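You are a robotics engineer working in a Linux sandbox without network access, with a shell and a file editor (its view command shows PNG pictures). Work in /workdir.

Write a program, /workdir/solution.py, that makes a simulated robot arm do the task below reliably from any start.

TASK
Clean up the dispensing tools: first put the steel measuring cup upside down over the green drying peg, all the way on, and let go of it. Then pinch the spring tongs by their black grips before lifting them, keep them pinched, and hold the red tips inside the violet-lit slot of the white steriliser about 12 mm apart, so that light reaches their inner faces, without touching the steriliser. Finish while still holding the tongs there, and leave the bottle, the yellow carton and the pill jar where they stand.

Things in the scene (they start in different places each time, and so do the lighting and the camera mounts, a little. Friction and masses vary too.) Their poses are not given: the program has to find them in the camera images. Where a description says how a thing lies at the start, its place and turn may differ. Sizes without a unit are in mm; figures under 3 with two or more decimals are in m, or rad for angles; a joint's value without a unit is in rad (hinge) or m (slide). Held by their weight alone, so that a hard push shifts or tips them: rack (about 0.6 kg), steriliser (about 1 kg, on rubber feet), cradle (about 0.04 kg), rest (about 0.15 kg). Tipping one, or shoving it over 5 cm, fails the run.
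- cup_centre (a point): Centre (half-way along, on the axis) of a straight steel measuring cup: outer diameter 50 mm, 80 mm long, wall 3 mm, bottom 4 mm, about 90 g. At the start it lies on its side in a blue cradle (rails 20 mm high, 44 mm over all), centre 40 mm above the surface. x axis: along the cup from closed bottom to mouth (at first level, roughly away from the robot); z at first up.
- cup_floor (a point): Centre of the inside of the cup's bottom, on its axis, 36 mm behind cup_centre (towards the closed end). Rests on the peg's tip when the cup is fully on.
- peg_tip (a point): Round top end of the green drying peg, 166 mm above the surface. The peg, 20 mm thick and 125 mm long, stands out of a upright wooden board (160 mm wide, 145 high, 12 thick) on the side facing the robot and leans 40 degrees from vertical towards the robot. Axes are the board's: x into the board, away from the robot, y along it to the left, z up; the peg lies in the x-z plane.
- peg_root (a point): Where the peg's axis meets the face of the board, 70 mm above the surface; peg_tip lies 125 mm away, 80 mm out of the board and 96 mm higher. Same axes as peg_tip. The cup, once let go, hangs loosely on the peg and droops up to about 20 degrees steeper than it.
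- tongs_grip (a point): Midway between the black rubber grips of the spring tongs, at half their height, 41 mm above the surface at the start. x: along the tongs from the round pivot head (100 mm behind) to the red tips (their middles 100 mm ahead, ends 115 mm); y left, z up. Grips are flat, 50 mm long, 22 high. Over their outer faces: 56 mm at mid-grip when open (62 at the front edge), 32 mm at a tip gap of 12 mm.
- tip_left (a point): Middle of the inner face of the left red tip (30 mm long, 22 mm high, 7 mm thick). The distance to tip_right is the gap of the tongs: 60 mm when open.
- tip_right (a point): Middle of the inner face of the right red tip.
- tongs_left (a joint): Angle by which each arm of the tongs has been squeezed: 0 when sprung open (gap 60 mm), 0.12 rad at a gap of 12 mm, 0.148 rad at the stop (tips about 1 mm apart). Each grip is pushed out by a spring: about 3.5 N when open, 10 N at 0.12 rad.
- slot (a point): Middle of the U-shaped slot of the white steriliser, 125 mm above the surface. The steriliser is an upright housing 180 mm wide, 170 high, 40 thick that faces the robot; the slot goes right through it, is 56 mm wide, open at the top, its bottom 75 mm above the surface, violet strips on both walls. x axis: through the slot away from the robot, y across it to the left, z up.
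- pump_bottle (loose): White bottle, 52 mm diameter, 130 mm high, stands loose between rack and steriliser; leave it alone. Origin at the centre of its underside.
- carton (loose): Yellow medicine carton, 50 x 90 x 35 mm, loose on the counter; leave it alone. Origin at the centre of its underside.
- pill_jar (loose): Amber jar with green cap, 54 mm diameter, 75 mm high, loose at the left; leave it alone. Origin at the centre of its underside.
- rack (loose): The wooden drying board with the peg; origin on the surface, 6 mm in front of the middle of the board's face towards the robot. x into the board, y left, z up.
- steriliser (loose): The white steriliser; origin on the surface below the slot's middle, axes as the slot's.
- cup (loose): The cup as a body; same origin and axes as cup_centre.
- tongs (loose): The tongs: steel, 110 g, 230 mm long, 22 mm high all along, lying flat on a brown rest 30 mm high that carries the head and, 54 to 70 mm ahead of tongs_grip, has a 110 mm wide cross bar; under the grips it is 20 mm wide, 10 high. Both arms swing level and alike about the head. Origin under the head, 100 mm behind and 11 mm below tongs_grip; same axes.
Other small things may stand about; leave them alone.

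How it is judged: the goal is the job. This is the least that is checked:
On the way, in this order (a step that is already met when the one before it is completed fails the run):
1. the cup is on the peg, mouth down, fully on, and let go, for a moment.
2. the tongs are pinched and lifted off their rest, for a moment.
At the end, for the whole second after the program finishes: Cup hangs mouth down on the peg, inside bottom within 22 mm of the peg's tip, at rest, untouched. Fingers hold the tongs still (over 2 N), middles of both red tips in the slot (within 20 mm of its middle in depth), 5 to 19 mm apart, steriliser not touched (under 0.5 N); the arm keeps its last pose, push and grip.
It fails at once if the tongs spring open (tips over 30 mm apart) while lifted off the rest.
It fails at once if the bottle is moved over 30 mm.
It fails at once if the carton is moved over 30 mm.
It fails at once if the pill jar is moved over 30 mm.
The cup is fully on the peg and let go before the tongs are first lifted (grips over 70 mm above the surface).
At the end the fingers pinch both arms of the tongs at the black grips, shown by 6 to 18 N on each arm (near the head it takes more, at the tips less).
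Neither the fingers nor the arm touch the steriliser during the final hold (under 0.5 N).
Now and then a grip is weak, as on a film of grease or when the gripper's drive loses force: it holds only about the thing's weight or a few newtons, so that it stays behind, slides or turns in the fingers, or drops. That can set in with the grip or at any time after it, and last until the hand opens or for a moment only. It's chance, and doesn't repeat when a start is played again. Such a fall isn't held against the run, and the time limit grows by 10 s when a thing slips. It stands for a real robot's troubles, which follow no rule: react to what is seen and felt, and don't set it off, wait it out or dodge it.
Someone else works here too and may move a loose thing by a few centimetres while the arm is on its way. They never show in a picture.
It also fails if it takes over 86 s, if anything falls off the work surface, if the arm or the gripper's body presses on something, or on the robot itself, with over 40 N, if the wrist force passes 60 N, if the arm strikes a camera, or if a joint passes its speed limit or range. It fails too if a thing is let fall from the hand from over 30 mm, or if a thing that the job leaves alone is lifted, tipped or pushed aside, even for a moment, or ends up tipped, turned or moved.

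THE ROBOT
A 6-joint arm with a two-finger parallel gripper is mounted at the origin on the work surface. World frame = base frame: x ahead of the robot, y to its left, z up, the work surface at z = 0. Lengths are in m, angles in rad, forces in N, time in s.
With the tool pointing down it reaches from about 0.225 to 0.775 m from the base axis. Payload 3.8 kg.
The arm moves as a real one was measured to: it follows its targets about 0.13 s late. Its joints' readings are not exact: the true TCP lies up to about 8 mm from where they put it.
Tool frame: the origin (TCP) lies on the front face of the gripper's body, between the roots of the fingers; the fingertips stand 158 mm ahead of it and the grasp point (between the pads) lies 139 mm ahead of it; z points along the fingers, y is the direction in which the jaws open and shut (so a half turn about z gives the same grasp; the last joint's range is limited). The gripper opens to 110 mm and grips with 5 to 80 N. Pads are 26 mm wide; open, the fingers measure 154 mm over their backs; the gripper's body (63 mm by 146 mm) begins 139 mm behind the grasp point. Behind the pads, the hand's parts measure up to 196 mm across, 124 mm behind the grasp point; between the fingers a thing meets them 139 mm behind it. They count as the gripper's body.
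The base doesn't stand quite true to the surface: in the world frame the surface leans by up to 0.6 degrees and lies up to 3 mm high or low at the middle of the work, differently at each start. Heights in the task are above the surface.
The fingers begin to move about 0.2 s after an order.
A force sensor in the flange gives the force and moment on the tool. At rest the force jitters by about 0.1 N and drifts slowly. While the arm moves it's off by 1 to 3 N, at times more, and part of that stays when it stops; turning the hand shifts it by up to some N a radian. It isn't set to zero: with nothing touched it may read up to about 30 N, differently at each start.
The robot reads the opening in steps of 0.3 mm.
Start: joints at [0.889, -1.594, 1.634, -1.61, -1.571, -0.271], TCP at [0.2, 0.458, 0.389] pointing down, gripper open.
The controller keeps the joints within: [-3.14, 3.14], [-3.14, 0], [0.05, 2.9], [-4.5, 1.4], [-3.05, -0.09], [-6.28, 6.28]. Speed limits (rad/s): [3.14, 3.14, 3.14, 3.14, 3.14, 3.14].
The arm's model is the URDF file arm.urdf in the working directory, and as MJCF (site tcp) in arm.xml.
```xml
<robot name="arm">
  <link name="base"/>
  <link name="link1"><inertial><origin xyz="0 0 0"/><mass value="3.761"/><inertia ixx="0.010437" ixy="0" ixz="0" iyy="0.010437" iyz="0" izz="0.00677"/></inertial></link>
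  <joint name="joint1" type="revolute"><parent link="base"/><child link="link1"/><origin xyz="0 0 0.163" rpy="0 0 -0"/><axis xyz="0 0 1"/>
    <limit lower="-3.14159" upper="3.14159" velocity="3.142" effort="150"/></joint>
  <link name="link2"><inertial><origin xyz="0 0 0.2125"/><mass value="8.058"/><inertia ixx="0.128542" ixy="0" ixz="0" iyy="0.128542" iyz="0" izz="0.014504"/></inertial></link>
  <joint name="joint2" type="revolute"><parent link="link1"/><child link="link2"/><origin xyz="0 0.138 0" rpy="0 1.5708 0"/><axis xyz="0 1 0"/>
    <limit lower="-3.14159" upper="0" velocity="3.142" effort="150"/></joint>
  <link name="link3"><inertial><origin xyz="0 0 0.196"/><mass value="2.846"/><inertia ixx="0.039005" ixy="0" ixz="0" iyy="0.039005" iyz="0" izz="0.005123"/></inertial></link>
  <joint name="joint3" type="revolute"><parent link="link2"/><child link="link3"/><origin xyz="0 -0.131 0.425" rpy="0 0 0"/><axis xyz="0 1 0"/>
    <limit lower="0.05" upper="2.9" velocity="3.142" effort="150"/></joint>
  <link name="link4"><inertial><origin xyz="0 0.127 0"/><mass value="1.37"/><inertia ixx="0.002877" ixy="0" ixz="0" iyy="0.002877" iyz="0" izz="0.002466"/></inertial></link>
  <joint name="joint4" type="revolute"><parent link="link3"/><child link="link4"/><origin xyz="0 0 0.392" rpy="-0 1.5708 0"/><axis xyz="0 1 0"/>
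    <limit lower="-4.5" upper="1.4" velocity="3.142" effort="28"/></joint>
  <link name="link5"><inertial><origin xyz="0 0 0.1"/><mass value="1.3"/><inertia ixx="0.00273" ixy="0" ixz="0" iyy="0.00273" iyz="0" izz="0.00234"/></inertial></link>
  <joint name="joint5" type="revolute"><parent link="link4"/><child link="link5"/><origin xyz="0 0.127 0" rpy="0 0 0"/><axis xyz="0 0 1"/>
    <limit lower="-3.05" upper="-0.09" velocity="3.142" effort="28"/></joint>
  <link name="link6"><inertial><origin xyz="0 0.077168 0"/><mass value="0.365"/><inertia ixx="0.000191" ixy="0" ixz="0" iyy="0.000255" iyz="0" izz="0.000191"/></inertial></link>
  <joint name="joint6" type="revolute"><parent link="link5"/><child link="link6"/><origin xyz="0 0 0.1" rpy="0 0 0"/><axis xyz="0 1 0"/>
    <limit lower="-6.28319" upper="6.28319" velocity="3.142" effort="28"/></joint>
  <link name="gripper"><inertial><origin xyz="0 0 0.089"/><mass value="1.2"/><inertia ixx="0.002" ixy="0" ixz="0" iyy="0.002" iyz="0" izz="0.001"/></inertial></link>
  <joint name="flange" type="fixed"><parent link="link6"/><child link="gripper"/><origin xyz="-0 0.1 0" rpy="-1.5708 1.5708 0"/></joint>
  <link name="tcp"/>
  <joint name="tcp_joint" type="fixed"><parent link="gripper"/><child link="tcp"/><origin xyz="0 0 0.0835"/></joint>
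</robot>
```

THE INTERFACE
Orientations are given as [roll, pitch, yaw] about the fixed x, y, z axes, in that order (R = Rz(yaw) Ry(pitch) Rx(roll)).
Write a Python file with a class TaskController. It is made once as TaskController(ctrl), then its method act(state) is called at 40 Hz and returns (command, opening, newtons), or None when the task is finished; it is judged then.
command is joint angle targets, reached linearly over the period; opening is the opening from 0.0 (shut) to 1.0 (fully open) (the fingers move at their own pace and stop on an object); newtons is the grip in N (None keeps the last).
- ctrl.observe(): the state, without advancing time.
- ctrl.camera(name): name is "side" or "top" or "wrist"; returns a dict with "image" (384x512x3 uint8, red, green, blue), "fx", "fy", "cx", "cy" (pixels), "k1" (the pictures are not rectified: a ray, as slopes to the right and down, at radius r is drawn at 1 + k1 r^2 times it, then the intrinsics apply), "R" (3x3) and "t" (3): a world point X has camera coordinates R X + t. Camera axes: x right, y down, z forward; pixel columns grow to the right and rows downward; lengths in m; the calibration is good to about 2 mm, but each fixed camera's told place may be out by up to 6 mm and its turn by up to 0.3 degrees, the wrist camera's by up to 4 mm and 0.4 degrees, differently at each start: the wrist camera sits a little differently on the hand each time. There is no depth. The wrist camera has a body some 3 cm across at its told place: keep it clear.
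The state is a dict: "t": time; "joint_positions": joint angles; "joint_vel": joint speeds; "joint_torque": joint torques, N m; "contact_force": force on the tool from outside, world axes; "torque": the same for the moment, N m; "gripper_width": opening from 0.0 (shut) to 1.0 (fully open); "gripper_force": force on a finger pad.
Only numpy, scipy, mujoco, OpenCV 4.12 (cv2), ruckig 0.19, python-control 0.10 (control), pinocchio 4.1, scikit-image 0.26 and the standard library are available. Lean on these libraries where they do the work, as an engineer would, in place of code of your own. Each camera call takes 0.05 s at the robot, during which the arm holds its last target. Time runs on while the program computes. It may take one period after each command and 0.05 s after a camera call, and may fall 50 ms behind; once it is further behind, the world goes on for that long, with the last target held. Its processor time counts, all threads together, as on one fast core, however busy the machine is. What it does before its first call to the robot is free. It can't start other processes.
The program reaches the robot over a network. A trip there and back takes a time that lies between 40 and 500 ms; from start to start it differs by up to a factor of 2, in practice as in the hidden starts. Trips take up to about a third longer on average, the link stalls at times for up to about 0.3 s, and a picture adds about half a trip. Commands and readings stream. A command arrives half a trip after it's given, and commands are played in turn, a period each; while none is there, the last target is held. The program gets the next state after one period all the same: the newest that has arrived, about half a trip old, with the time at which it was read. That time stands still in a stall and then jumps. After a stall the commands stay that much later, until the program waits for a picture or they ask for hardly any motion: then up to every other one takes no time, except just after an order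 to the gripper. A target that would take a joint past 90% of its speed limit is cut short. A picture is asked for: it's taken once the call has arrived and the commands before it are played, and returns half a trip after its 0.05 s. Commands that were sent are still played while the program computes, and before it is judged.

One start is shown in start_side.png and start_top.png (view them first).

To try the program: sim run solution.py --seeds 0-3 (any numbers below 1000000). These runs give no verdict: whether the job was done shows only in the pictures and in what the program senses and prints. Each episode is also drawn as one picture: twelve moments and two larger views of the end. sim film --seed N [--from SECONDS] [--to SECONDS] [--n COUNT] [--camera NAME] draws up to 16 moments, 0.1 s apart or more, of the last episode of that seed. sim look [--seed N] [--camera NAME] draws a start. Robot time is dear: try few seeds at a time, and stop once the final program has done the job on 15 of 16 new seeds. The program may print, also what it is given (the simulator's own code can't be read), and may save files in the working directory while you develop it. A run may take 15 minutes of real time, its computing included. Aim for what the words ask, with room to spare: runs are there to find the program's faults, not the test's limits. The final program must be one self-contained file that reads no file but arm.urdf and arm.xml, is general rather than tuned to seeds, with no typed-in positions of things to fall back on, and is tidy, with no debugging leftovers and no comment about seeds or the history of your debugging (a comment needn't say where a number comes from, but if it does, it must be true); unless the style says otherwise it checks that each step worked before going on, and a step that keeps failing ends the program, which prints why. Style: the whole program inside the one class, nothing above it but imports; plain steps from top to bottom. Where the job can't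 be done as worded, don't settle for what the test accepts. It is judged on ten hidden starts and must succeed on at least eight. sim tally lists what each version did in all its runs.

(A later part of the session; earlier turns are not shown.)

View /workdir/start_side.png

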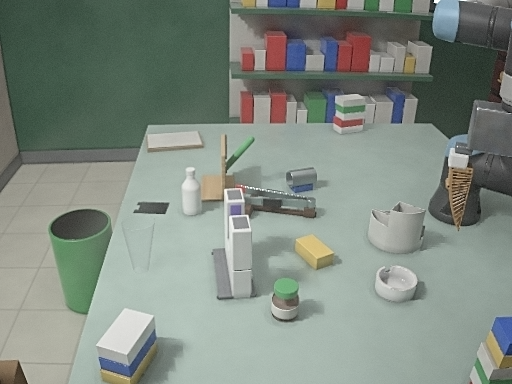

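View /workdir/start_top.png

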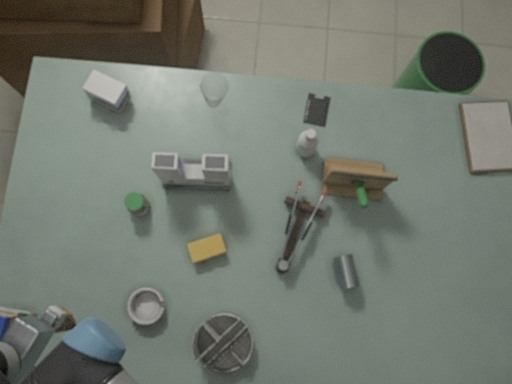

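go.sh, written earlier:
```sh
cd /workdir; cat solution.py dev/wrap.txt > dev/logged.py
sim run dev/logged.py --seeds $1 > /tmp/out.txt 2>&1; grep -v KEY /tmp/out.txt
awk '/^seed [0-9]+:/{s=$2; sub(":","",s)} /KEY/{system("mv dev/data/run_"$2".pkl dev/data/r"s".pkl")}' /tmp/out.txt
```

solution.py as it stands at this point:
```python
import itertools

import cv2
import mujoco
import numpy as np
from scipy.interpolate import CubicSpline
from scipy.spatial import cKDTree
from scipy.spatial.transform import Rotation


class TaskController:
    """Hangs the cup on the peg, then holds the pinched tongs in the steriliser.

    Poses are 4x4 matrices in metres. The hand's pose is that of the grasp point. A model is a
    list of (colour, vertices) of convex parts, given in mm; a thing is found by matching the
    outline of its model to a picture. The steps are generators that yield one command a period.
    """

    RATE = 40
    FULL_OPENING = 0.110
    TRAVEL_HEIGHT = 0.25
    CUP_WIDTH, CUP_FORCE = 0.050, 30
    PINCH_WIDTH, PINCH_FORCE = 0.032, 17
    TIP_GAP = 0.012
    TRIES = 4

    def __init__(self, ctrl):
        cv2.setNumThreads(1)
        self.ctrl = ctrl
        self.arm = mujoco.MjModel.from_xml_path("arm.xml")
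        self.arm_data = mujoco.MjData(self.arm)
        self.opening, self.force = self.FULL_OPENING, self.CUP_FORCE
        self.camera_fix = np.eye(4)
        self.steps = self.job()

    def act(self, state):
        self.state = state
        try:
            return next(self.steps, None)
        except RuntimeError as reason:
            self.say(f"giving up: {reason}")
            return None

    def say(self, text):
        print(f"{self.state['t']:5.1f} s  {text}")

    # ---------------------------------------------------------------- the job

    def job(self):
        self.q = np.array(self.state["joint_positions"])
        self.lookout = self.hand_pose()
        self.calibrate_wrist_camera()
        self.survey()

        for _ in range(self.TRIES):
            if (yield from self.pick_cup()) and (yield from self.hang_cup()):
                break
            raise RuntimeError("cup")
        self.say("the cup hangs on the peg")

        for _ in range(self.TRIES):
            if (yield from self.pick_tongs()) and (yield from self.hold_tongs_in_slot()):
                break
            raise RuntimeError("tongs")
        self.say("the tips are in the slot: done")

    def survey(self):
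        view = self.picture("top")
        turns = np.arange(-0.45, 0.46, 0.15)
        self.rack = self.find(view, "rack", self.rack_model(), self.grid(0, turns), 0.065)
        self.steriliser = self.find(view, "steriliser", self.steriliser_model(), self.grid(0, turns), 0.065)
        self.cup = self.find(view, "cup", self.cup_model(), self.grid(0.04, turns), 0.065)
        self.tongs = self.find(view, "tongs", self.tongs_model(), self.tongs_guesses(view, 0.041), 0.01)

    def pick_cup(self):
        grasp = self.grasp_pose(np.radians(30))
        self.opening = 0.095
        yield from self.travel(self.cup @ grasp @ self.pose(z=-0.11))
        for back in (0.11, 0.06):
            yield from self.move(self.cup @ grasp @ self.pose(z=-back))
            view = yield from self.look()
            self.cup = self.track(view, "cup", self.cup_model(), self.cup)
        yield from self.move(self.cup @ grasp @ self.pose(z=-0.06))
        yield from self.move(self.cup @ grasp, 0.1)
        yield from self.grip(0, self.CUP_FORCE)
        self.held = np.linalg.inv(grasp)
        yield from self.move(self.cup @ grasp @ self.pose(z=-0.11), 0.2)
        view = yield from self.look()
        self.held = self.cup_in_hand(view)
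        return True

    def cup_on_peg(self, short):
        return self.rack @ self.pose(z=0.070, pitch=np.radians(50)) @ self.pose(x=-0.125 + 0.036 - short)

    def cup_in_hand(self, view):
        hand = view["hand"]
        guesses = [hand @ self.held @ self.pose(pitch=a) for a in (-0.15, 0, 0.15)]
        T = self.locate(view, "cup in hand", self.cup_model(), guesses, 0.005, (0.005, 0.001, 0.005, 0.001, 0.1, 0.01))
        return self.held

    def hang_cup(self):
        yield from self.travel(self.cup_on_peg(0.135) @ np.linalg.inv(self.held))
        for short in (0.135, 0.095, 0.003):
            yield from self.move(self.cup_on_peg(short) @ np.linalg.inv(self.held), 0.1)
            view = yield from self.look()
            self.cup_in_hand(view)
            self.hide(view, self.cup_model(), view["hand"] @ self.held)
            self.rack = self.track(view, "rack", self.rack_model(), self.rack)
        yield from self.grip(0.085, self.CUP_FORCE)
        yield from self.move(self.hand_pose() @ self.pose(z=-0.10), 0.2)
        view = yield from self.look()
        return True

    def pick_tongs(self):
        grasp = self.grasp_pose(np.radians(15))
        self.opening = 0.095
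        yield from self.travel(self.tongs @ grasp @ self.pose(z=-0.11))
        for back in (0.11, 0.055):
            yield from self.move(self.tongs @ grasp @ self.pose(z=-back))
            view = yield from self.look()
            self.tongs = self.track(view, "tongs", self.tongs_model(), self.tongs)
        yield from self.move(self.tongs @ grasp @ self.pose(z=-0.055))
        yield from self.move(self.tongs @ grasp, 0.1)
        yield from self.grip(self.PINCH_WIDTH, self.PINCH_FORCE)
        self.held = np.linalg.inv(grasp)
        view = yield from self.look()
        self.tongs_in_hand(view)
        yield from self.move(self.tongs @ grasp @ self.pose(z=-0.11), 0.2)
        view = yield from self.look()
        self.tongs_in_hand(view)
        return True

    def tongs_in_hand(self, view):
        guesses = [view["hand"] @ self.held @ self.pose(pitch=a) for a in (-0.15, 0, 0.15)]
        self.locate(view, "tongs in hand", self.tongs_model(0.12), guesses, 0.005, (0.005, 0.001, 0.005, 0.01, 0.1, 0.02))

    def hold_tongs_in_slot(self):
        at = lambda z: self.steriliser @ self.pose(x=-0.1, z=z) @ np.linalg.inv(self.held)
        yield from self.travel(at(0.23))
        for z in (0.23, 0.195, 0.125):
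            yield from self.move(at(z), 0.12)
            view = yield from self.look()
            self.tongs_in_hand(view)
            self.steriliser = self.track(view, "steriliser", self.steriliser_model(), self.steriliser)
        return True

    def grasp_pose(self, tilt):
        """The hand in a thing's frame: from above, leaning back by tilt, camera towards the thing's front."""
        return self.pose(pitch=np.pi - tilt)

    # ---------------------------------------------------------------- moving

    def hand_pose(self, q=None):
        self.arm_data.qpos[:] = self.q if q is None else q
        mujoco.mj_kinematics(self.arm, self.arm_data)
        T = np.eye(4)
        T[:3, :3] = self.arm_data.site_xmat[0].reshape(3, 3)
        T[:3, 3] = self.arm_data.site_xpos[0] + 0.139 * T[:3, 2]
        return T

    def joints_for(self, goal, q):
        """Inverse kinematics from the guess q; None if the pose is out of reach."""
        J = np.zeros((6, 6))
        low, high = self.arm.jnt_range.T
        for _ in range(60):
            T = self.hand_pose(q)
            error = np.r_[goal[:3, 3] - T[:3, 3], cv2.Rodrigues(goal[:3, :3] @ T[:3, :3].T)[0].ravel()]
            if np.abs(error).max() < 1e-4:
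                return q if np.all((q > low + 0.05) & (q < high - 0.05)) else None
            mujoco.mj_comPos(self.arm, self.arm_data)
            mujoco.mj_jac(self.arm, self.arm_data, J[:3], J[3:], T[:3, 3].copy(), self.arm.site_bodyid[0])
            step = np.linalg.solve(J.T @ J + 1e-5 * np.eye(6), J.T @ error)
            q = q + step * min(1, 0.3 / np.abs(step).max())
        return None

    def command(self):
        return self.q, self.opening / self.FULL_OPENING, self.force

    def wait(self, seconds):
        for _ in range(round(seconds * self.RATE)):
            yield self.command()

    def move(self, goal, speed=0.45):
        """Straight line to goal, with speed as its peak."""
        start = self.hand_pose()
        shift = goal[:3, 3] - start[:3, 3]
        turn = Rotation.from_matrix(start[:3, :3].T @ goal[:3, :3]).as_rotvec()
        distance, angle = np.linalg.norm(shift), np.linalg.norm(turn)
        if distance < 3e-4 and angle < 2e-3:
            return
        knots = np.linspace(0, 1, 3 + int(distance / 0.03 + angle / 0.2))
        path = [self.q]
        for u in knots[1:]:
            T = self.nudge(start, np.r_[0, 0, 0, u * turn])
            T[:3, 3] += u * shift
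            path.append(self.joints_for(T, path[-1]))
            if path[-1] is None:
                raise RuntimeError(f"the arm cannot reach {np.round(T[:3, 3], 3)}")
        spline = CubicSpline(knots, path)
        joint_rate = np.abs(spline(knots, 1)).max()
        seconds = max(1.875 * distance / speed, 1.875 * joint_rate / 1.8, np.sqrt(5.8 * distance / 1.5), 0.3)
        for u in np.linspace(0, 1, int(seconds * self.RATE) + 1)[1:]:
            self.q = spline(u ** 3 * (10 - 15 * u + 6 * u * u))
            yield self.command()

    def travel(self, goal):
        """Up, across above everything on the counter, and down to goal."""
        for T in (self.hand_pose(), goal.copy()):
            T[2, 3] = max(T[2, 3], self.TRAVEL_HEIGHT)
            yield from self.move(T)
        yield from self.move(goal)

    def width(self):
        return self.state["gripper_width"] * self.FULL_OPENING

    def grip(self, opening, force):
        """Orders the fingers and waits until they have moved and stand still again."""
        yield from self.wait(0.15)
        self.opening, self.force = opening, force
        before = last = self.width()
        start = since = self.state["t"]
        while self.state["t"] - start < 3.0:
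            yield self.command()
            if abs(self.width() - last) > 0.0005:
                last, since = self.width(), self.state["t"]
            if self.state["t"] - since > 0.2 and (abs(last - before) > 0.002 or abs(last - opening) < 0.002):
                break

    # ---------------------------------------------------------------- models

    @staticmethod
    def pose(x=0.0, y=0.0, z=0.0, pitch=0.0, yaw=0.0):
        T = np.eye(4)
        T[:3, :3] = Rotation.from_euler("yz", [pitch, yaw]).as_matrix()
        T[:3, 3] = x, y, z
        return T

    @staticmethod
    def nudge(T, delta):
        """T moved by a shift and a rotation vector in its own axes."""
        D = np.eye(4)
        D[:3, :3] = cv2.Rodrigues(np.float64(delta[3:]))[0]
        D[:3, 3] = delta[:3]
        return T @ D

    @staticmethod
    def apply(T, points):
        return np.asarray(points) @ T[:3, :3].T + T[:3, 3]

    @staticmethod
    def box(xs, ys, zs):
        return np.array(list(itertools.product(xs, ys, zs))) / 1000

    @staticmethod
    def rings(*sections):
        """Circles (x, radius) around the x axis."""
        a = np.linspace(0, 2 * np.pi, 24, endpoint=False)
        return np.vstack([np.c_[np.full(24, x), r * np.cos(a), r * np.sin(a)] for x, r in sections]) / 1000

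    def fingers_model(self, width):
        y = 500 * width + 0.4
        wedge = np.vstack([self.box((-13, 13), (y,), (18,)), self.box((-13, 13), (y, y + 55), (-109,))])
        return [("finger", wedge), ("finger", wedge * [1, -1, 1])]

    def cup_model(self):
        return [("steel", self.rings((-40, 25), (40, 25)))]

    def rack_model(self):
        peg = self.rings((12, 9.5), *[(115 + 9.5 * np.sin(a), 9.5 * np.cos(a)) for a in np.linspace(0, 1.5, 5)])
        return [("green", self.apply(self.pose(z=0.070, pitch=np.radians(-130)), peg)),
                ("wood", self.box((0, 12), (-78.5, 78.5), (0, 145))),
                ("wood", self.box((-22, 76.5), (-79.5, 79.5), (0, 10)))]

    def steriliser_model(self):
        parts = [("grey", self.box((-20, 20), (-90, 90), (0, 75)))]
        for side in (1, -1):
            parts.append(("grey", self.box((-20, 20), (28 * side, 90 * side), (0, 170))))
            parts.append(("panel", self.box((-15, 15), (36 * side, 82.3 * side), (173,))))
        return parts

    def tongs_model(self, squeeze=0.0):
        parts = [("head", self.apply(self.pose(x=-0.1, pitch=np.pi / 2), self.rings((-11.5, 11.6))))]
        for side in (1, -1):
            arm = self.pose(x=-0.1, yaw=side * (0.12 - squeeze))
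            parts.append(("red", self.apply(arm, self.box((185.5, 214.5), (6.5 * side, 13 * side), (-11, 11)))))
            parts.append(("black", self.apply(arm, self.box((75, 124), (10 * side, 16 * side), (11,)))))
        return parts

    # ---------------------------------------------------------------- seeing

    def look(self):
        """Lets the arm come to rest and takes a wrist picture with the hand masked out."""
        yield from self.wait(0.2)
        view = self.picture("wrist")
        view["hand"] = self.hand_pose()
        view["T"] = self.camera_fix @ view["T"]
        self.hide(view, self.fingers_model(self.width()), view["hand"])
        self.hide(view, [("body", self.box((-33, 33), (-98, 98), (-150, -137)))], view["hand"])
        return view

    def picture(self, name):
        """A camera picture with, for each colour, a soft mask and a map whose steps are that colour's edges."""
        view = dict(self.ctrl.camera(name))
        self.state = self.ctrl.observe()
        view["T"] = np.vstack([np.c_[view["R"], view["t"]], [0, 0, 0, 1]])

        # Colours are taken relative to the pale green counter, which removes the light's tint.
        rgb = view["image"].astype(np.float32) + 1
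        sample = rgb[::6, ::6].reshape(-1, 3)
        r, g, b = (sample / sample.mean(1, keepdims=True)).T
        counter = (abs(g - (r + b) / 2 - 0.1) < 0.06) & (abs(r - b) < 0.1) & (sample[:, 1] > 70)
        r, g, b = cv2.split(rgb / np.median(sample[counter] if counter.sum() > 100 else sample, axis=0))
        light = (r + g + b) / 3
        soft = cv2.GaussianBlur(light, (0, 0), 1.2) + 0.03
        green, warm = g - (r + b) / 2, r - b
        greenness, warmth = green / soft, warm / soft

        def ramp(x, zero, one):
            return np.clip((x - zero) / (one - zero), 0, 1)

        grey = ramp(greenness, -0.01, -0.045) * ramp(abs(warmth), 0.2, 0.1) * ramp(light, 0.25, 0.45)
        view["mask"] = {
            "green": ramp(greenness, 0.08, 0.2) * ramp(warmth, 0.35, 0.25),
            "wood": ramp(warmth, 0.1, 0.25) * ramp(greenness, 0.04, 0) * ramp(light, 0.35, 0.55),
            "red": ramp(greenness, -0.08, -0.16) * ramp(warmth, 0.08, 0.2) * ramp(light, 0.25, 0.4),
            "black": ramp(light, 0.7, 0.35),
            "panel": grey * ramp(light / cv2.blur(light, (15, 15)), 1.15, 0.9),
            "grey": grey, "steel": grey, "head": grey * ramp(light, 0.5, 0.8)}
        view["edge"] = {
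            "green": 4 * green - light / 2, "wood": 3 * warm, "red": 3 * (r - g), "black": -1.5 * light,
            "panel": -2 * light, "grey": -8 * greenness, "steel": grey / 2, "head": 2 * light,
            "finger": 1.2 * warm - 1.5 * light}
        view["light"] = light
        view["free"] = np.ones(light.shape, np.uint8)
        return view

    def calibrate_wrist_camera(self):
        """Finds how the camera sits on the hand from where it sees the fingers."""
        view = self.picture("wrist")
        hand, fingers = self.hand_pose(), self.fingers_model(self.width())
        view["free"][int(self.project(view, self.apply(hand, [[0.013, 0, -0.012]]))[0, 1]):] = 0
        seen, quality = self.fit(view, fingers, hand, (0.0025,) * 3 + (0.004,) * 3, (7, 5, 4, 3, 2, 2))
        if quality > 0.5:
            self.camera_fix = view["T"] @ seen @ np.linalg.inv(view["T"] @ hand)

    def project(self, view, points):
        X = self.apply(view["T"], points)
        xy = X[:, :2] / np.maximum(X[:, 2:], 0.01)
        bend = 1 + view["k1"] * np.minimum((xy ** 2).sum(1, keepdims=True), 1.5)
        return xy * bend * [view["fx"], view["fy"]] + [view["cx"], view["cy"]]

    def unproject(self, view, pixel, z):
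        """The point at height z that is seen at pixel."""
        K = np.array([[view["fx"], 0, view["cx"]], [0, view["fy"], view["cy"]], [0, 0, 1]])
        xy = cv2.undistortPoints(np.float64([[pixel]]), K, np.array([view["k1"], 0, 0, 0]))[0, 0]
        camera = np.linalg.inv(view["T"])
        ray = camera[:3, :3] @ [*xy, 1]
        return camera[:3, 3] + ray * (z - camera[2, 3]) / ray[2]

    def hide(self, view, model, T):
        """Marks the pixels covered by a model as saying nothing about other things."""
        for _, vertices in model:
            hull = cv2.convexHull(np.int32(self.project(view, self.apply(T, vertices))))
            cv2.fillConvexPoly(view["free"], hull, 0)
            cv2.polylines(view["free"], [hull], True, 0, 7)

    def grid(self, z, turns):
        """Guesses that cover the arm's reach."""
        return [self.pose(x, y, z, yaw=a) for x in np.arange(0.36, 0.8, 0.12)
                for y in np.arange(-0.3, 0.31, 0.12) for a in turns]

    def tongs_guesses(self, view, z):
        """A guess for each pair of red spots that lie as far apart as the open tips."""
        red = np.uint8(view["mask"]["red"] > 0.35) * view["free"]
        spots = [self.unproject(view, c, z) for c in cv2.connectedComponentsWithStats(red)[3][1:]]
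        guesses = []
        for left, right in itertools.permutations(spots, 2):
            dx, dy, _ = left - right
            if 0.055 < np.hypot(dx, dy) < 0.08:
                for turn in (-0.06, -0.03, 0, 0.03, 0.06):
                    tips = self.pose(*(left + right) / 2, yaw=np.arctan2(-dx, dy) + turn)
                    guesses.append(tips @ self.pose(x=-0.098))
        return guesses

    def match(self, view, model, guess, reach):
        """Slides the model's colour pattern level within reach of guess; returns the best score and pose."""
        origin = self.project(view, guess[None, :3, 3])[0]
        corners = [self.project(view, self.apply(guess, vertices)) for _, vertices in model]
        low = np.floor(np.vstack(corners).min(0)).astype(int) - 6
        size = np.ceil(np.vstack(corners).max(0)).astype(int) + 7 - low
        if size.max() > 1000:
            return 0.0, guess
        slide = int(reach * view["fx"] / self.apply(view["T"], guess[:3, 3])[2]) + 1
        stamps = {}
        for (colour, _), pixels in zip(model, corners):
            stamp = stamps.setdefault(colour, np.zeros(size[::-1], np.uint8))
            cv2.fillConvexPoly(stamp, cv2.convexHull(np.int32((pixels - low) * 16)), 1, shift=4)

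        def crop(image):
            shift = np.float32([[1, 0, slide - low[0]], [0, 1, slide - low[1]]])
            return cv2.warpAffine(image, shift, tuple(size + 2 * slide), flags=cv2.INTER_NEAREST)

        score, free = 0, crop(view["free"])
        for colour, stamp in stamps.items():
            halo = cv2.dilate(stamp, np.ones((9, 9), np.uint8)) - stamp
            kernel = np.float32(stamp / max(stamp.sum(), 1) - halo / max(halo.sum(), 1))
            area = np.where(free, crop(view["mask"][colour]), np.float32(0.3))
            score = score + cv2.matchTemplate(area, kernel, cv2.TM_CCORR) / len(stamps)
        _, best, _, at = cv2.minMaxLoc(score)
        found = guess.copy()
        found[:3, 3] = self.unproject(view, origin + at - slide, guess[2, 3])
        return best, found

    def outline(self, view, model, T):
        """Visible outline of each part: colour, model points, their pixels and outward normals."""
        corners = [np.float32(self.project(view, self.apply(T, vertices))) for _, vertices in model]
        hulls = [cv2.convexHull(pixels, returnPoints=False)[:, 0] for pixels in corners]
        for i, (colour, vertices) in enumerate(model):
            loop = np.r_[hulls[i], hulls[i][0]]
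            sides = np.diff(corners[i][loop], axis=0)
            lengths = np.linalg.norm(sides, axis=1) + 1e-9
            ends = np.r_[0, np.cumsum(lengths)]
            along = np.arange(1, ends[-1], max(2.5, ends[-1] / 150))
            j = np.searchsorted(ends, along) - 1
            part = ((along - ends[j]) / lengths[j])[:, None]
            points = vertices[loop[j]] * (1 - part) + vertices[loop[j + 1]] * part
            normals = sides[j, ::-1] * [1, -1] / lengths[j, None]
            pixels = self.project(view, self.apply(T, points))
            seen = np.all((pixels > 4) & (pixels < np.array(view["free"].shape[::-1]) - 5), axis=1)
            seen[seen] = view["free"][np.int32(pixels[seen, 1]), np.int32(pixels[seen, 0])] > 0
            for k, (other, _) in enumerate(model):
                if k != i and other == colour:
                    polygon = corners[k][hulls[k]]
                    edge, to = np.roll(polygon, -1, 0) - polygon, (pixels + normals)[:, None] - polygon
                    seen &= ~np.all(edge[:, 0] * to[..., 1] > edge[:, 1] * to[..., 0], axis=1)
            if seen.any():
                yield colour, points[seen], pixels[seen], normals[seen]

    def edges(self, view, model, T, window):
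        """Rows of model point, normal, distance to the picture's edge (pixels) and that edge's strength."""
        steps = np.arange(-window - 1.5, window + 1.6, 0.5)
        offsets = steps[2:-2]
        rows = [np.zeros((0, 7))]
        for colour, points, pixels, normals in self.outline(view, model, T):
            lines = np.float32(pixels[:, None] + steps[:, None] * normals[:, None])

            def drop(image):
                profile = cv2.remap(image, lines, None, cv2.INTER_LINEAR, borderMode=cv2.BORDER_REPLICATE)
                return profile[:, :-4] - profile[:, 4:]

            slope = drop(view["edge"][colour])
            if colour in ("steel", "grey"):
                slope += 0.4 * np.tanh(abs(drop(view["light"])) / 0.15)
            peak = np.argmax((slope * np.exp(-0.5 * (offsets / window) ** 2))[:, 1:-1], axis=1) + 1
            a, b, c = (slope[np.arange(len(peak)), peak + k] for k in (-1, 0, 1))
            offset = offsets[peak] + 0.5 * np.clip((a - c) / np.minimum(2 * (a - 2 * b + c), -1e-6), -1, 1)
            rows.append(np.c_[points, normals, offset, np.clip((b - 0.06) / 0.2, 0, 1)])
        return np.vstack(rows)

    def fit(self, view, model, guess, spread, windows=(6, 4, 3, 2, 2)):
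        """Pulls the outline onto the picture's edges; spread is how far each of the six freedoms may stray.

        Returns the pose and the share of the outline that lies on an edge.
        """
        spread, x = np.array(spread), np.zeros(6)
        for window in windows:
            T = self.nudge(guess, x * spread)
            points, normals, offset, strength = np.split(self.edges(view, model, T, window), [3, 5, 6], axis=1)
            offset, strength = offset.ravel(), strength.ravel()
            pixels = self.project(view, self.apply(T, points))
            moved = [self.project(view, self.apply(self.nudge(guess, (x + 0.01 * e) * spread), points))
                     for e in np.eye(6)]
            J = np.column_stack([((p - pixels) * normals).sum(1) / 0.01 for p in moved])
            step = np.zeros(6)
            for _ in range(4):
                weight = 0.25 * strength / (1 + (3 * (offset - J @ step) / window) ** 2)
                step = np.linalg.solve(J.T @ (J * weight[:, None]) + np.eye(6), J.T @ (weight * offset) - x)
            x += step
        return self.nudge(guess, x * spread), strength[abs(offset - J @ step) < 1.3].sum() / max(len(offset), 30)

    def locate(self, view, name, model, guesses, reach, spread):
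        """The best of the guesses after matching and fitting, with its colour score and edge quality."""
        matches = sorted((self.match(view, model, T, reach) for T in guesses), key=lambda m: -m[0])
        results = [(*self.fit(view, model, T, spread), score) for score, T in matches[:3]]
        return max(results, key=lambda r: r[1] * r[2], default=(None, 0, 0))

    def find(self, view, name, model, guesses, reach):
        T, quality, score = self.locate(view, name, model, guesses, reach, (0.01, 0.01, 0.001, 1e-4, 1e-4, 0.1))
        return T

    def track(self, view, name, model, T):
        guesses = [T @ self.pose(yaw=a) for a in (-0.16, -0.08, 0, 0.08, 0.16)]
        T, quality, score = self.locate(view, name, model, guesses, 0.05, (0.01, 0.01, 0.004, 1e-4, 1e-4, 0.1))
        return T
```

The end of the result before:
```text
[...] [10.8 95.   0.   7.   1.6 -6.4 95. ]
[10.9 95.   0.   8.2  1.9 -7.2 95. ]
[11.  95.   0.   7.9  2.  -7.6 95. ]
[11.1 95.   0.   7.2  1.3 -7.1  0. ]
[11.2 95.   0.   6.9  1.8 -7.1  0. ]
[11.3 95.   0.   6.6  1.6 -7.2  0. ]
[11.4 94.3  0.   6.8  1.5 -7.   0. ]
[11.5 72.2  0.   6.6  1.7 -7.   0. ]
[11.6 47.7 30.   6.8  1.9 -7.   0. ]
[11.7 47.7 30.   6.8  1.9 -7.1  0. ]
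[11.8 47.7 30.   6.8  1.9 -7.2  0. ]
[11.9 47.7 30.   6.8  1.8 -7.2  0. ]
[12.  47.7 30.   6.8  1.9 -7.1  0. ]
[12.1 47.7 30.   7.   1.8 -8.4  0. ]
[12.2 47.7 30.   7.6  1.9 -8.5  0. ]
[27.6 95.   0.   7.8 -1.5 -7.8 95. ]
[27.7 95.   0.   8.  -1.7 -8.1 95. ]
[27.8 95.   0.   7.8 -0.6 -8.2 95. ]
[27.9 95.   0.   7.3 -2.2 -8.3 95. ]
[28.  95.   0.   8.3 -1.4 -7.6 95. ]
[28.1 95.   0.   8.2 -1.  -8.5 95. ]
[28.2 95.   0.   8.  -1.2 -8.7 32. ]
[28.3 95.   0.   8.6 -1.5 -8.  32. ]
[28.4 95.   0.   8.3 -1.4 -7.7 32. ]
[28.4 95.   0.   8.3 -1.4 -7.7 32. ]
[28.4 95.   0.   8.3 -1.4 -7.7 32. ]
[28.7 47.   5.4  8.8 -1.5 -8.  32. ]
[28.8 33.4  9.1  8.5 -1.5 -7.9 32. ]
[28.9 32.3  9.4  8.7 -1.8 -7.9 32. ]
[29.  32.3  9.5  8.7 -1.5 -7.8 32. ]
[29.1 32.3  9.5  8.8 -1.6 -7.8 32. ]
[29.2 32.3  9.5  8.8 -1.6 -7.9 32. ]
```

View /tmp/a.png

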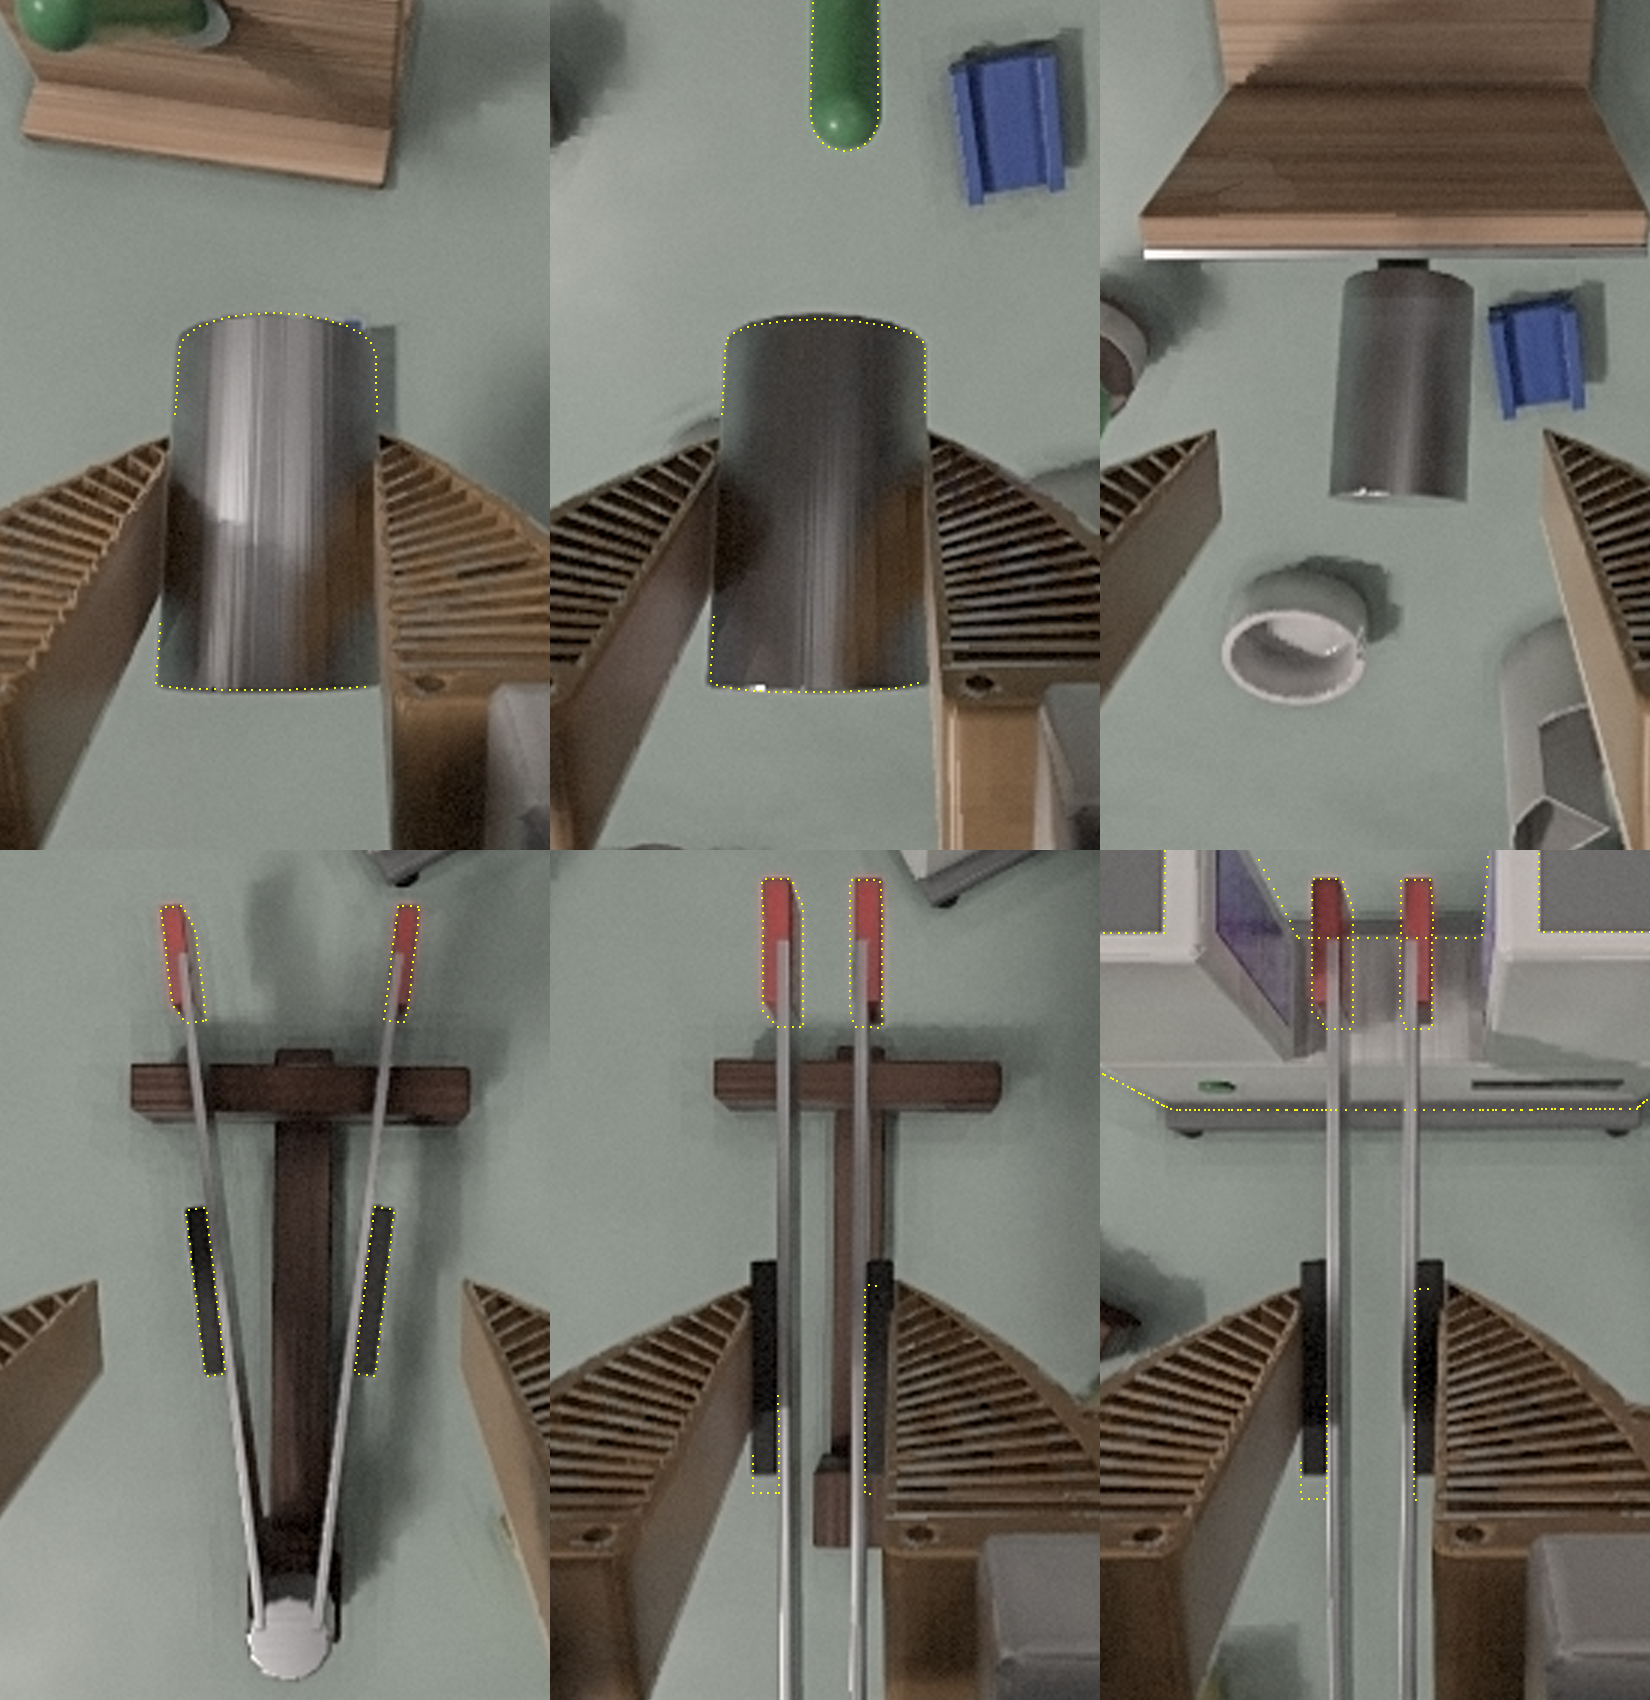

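```bash
cd /workdir; python - <<'E'
import re
s=open('solution.py').read()
s=s.replace('''        spots = [self.unproject(view, c, z) for c in cv2.connectedComponentsWithStats(red)[3][1:]]
''','''        _, _, stats, centres = cv2.connectedComponentsWithStats(red)
        spots = [self.unproject(view, c, z) for c in centres[1:][stats[1:, cv2.CC_STAT_AREA] > 5]]
        spots = [p for p in spots if p[0] > 0.2 and np.hypot(p[0], p[1]) < 0.85]
''')
s=s.replace('''        guesses = [hand @ self.held @ self.pose(pitch=a) for a in (-0.15, 0, 0.15)]
        T = self.locate(view, "cup in hand", self.cup_model(), guesses, 0.005, (0.005, 0.001, 0.005, 0.001, 0.1, 0.01))
''','''        if self.state["gripper_force"] < 1: raise RuntimeError("lost cup")
        T = self.locate(view, "cup in hand", self.cup_model(), [hand @ self.held], 0.0, (0.005, 0.001, 0.005, 0.001, 0.04, 0.01))
''')
s=s.replace('''        guesses = [view["hand"] @ self.held @ self.pose(pitch=a) for a in (-0.15, 0, 0.15)]
        self.locate(view, "tongs in hand", self.tongs_model(0.12), guesses, 0.005, (0.005, 0.001, 0.005, 0.01, 0.1, 0.02))''','''        if self.state["gripper_force"] < 1: raise RuntimeError("lost tongs")
        self.locate(view, "tongs in hand", self.tongs_model(0.12), [view["hand"] @ self.held], 0.0, (0.005, 0.001, 0.005, 0.01, 0.04, 0.02))''')
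s=s.replace('True, 0, 7)','True, 0, 3)').replace('PINCH_FORCE = 0.032','PINCH_FORCE = 0.0312')
s=s.replace('''        view = yield from self.look()
        self.tongs_in_hand(view)
        yield from self.move(self.tongs @ grasp @ self.pose(z=-0.11), 0.2)''','''        yield from self.move(self.tongs @ grasp @ self.pose(z=-0.11), 0.2)''')
open('solution.py','w').write(s)
E
bash dev/go.sh 1-8
```

```text
seed 1: ran (34.51 s, 0.95 s of it while the program computed)
  peaks (forces smoothed over 0.04 s; joint_speed as a share of its limit): {'wrist_N': 3.1, 'joint_speed': 0.57}
  printed:
     18.2 s  the cup hangs on the peg
     33.1 s  the tips are in the slot: done
seed 2: ran (38.43 s, 1.31 s of it while the program computed)
  peaks (forces smoothed over 0.04 s; joint_speed as a share of its limit): {'wrist_N': 3.2, 'joint_speed': 0.56}; upsets: ['rack was moved 19 mm at 16.1 s']
  printed:
     20.0 s  the cup hangs on the peg
     37.0 s  the tips are in the slot: done
seed 3: ran (32.72 s, 1.24 s of it while the program computed)
  peaks (forces smoothed over 0.04 s; joint_speed as a share of its limit): {'wrist_N': 3.23, 'joint_speed': 0.39}; upsets: ['rack was moved 25 mm at 10.5 s']
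  printed:
     17.7 s  the cup hangs on the peg
     31.3 s  the tips are in the slot: done
seed 4: ran (33.86 s, 1.06 s of it while the program computed)
  peaks (forces smoothed over 0.04 s; joint_speed as a share of its limit): {'wrist_N': 3.23, 'joint_speed': 0.56}
  printed:
     18.6 s  the cup hangs on the peg
     32.4 s  the tips are in the slot: done
seed 5: ran (33.77 s, 1.07 s of it while the program computed)
  peaks (forces smoothed over 0.04 s; joint_speed as a share of its limit): {'wrist_N': 3.2, 'joint_speed': 0.45}
  printed:
     18.4 s  the cup hangs on the peg
     32.3 s  the tips are in the slot: done
seed 6: ran (35.14 s, 1.05 s of it while the program computed)
  peaks (forces smoothed over 0.04 s; joint_speed as a share of its limit): {'wrist_N': 3.13, 'joint_speed': 0.43}
  printed:
     18.4 s  the cup hangs on the peg
     33.7 s  the tips are in the slot: done
seed 7: ran (33.0 s, 1.38 s of it while the program computed)
  peaks (forces smoothed over 0.04 s; joint_speed as a share of its limit): {'wrist_N': 4.93, 'joint_speed': 0.47}
  printed:
     18.1 s  the cup hangs on the peg
     31.5 s  the tips are in the slot: done
seed 8: ran (35.39 s, 1.32 s of it while the program computed)
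  peaks (forces smoothed over 0.04 s; joint_speed as a share of its limit): {'wrist_N': 3.5, 'joint_speed': 0.52}; upsets: ['rack was moved 16 mm at 5.1 s']
  printed:
     18.5 s  the cup hangs on the peg
     33.9 s  the tips are in the slot: done
seed 1 drawn, picture: /workdir/pics/film_17_1.png
seed 2 drawn, picture: /workdir/pics/film_17_2.png
seed 3 drawn, picture: /workdir/pics/film_17_3.png
seed 4 drawn, picture: /workdir/pics/film_17_4.png
seed 5 drawn, picture: /workdir/pics/film_17_5.png
seed 6 drawn, picture: /workdir/pics/film_17_6.png
seed 7 drawn, picture: /workdir/pics/film_17_7.png
seed 8 drawn, picture: /workdir/pics/film_17_8.png
8 run
```

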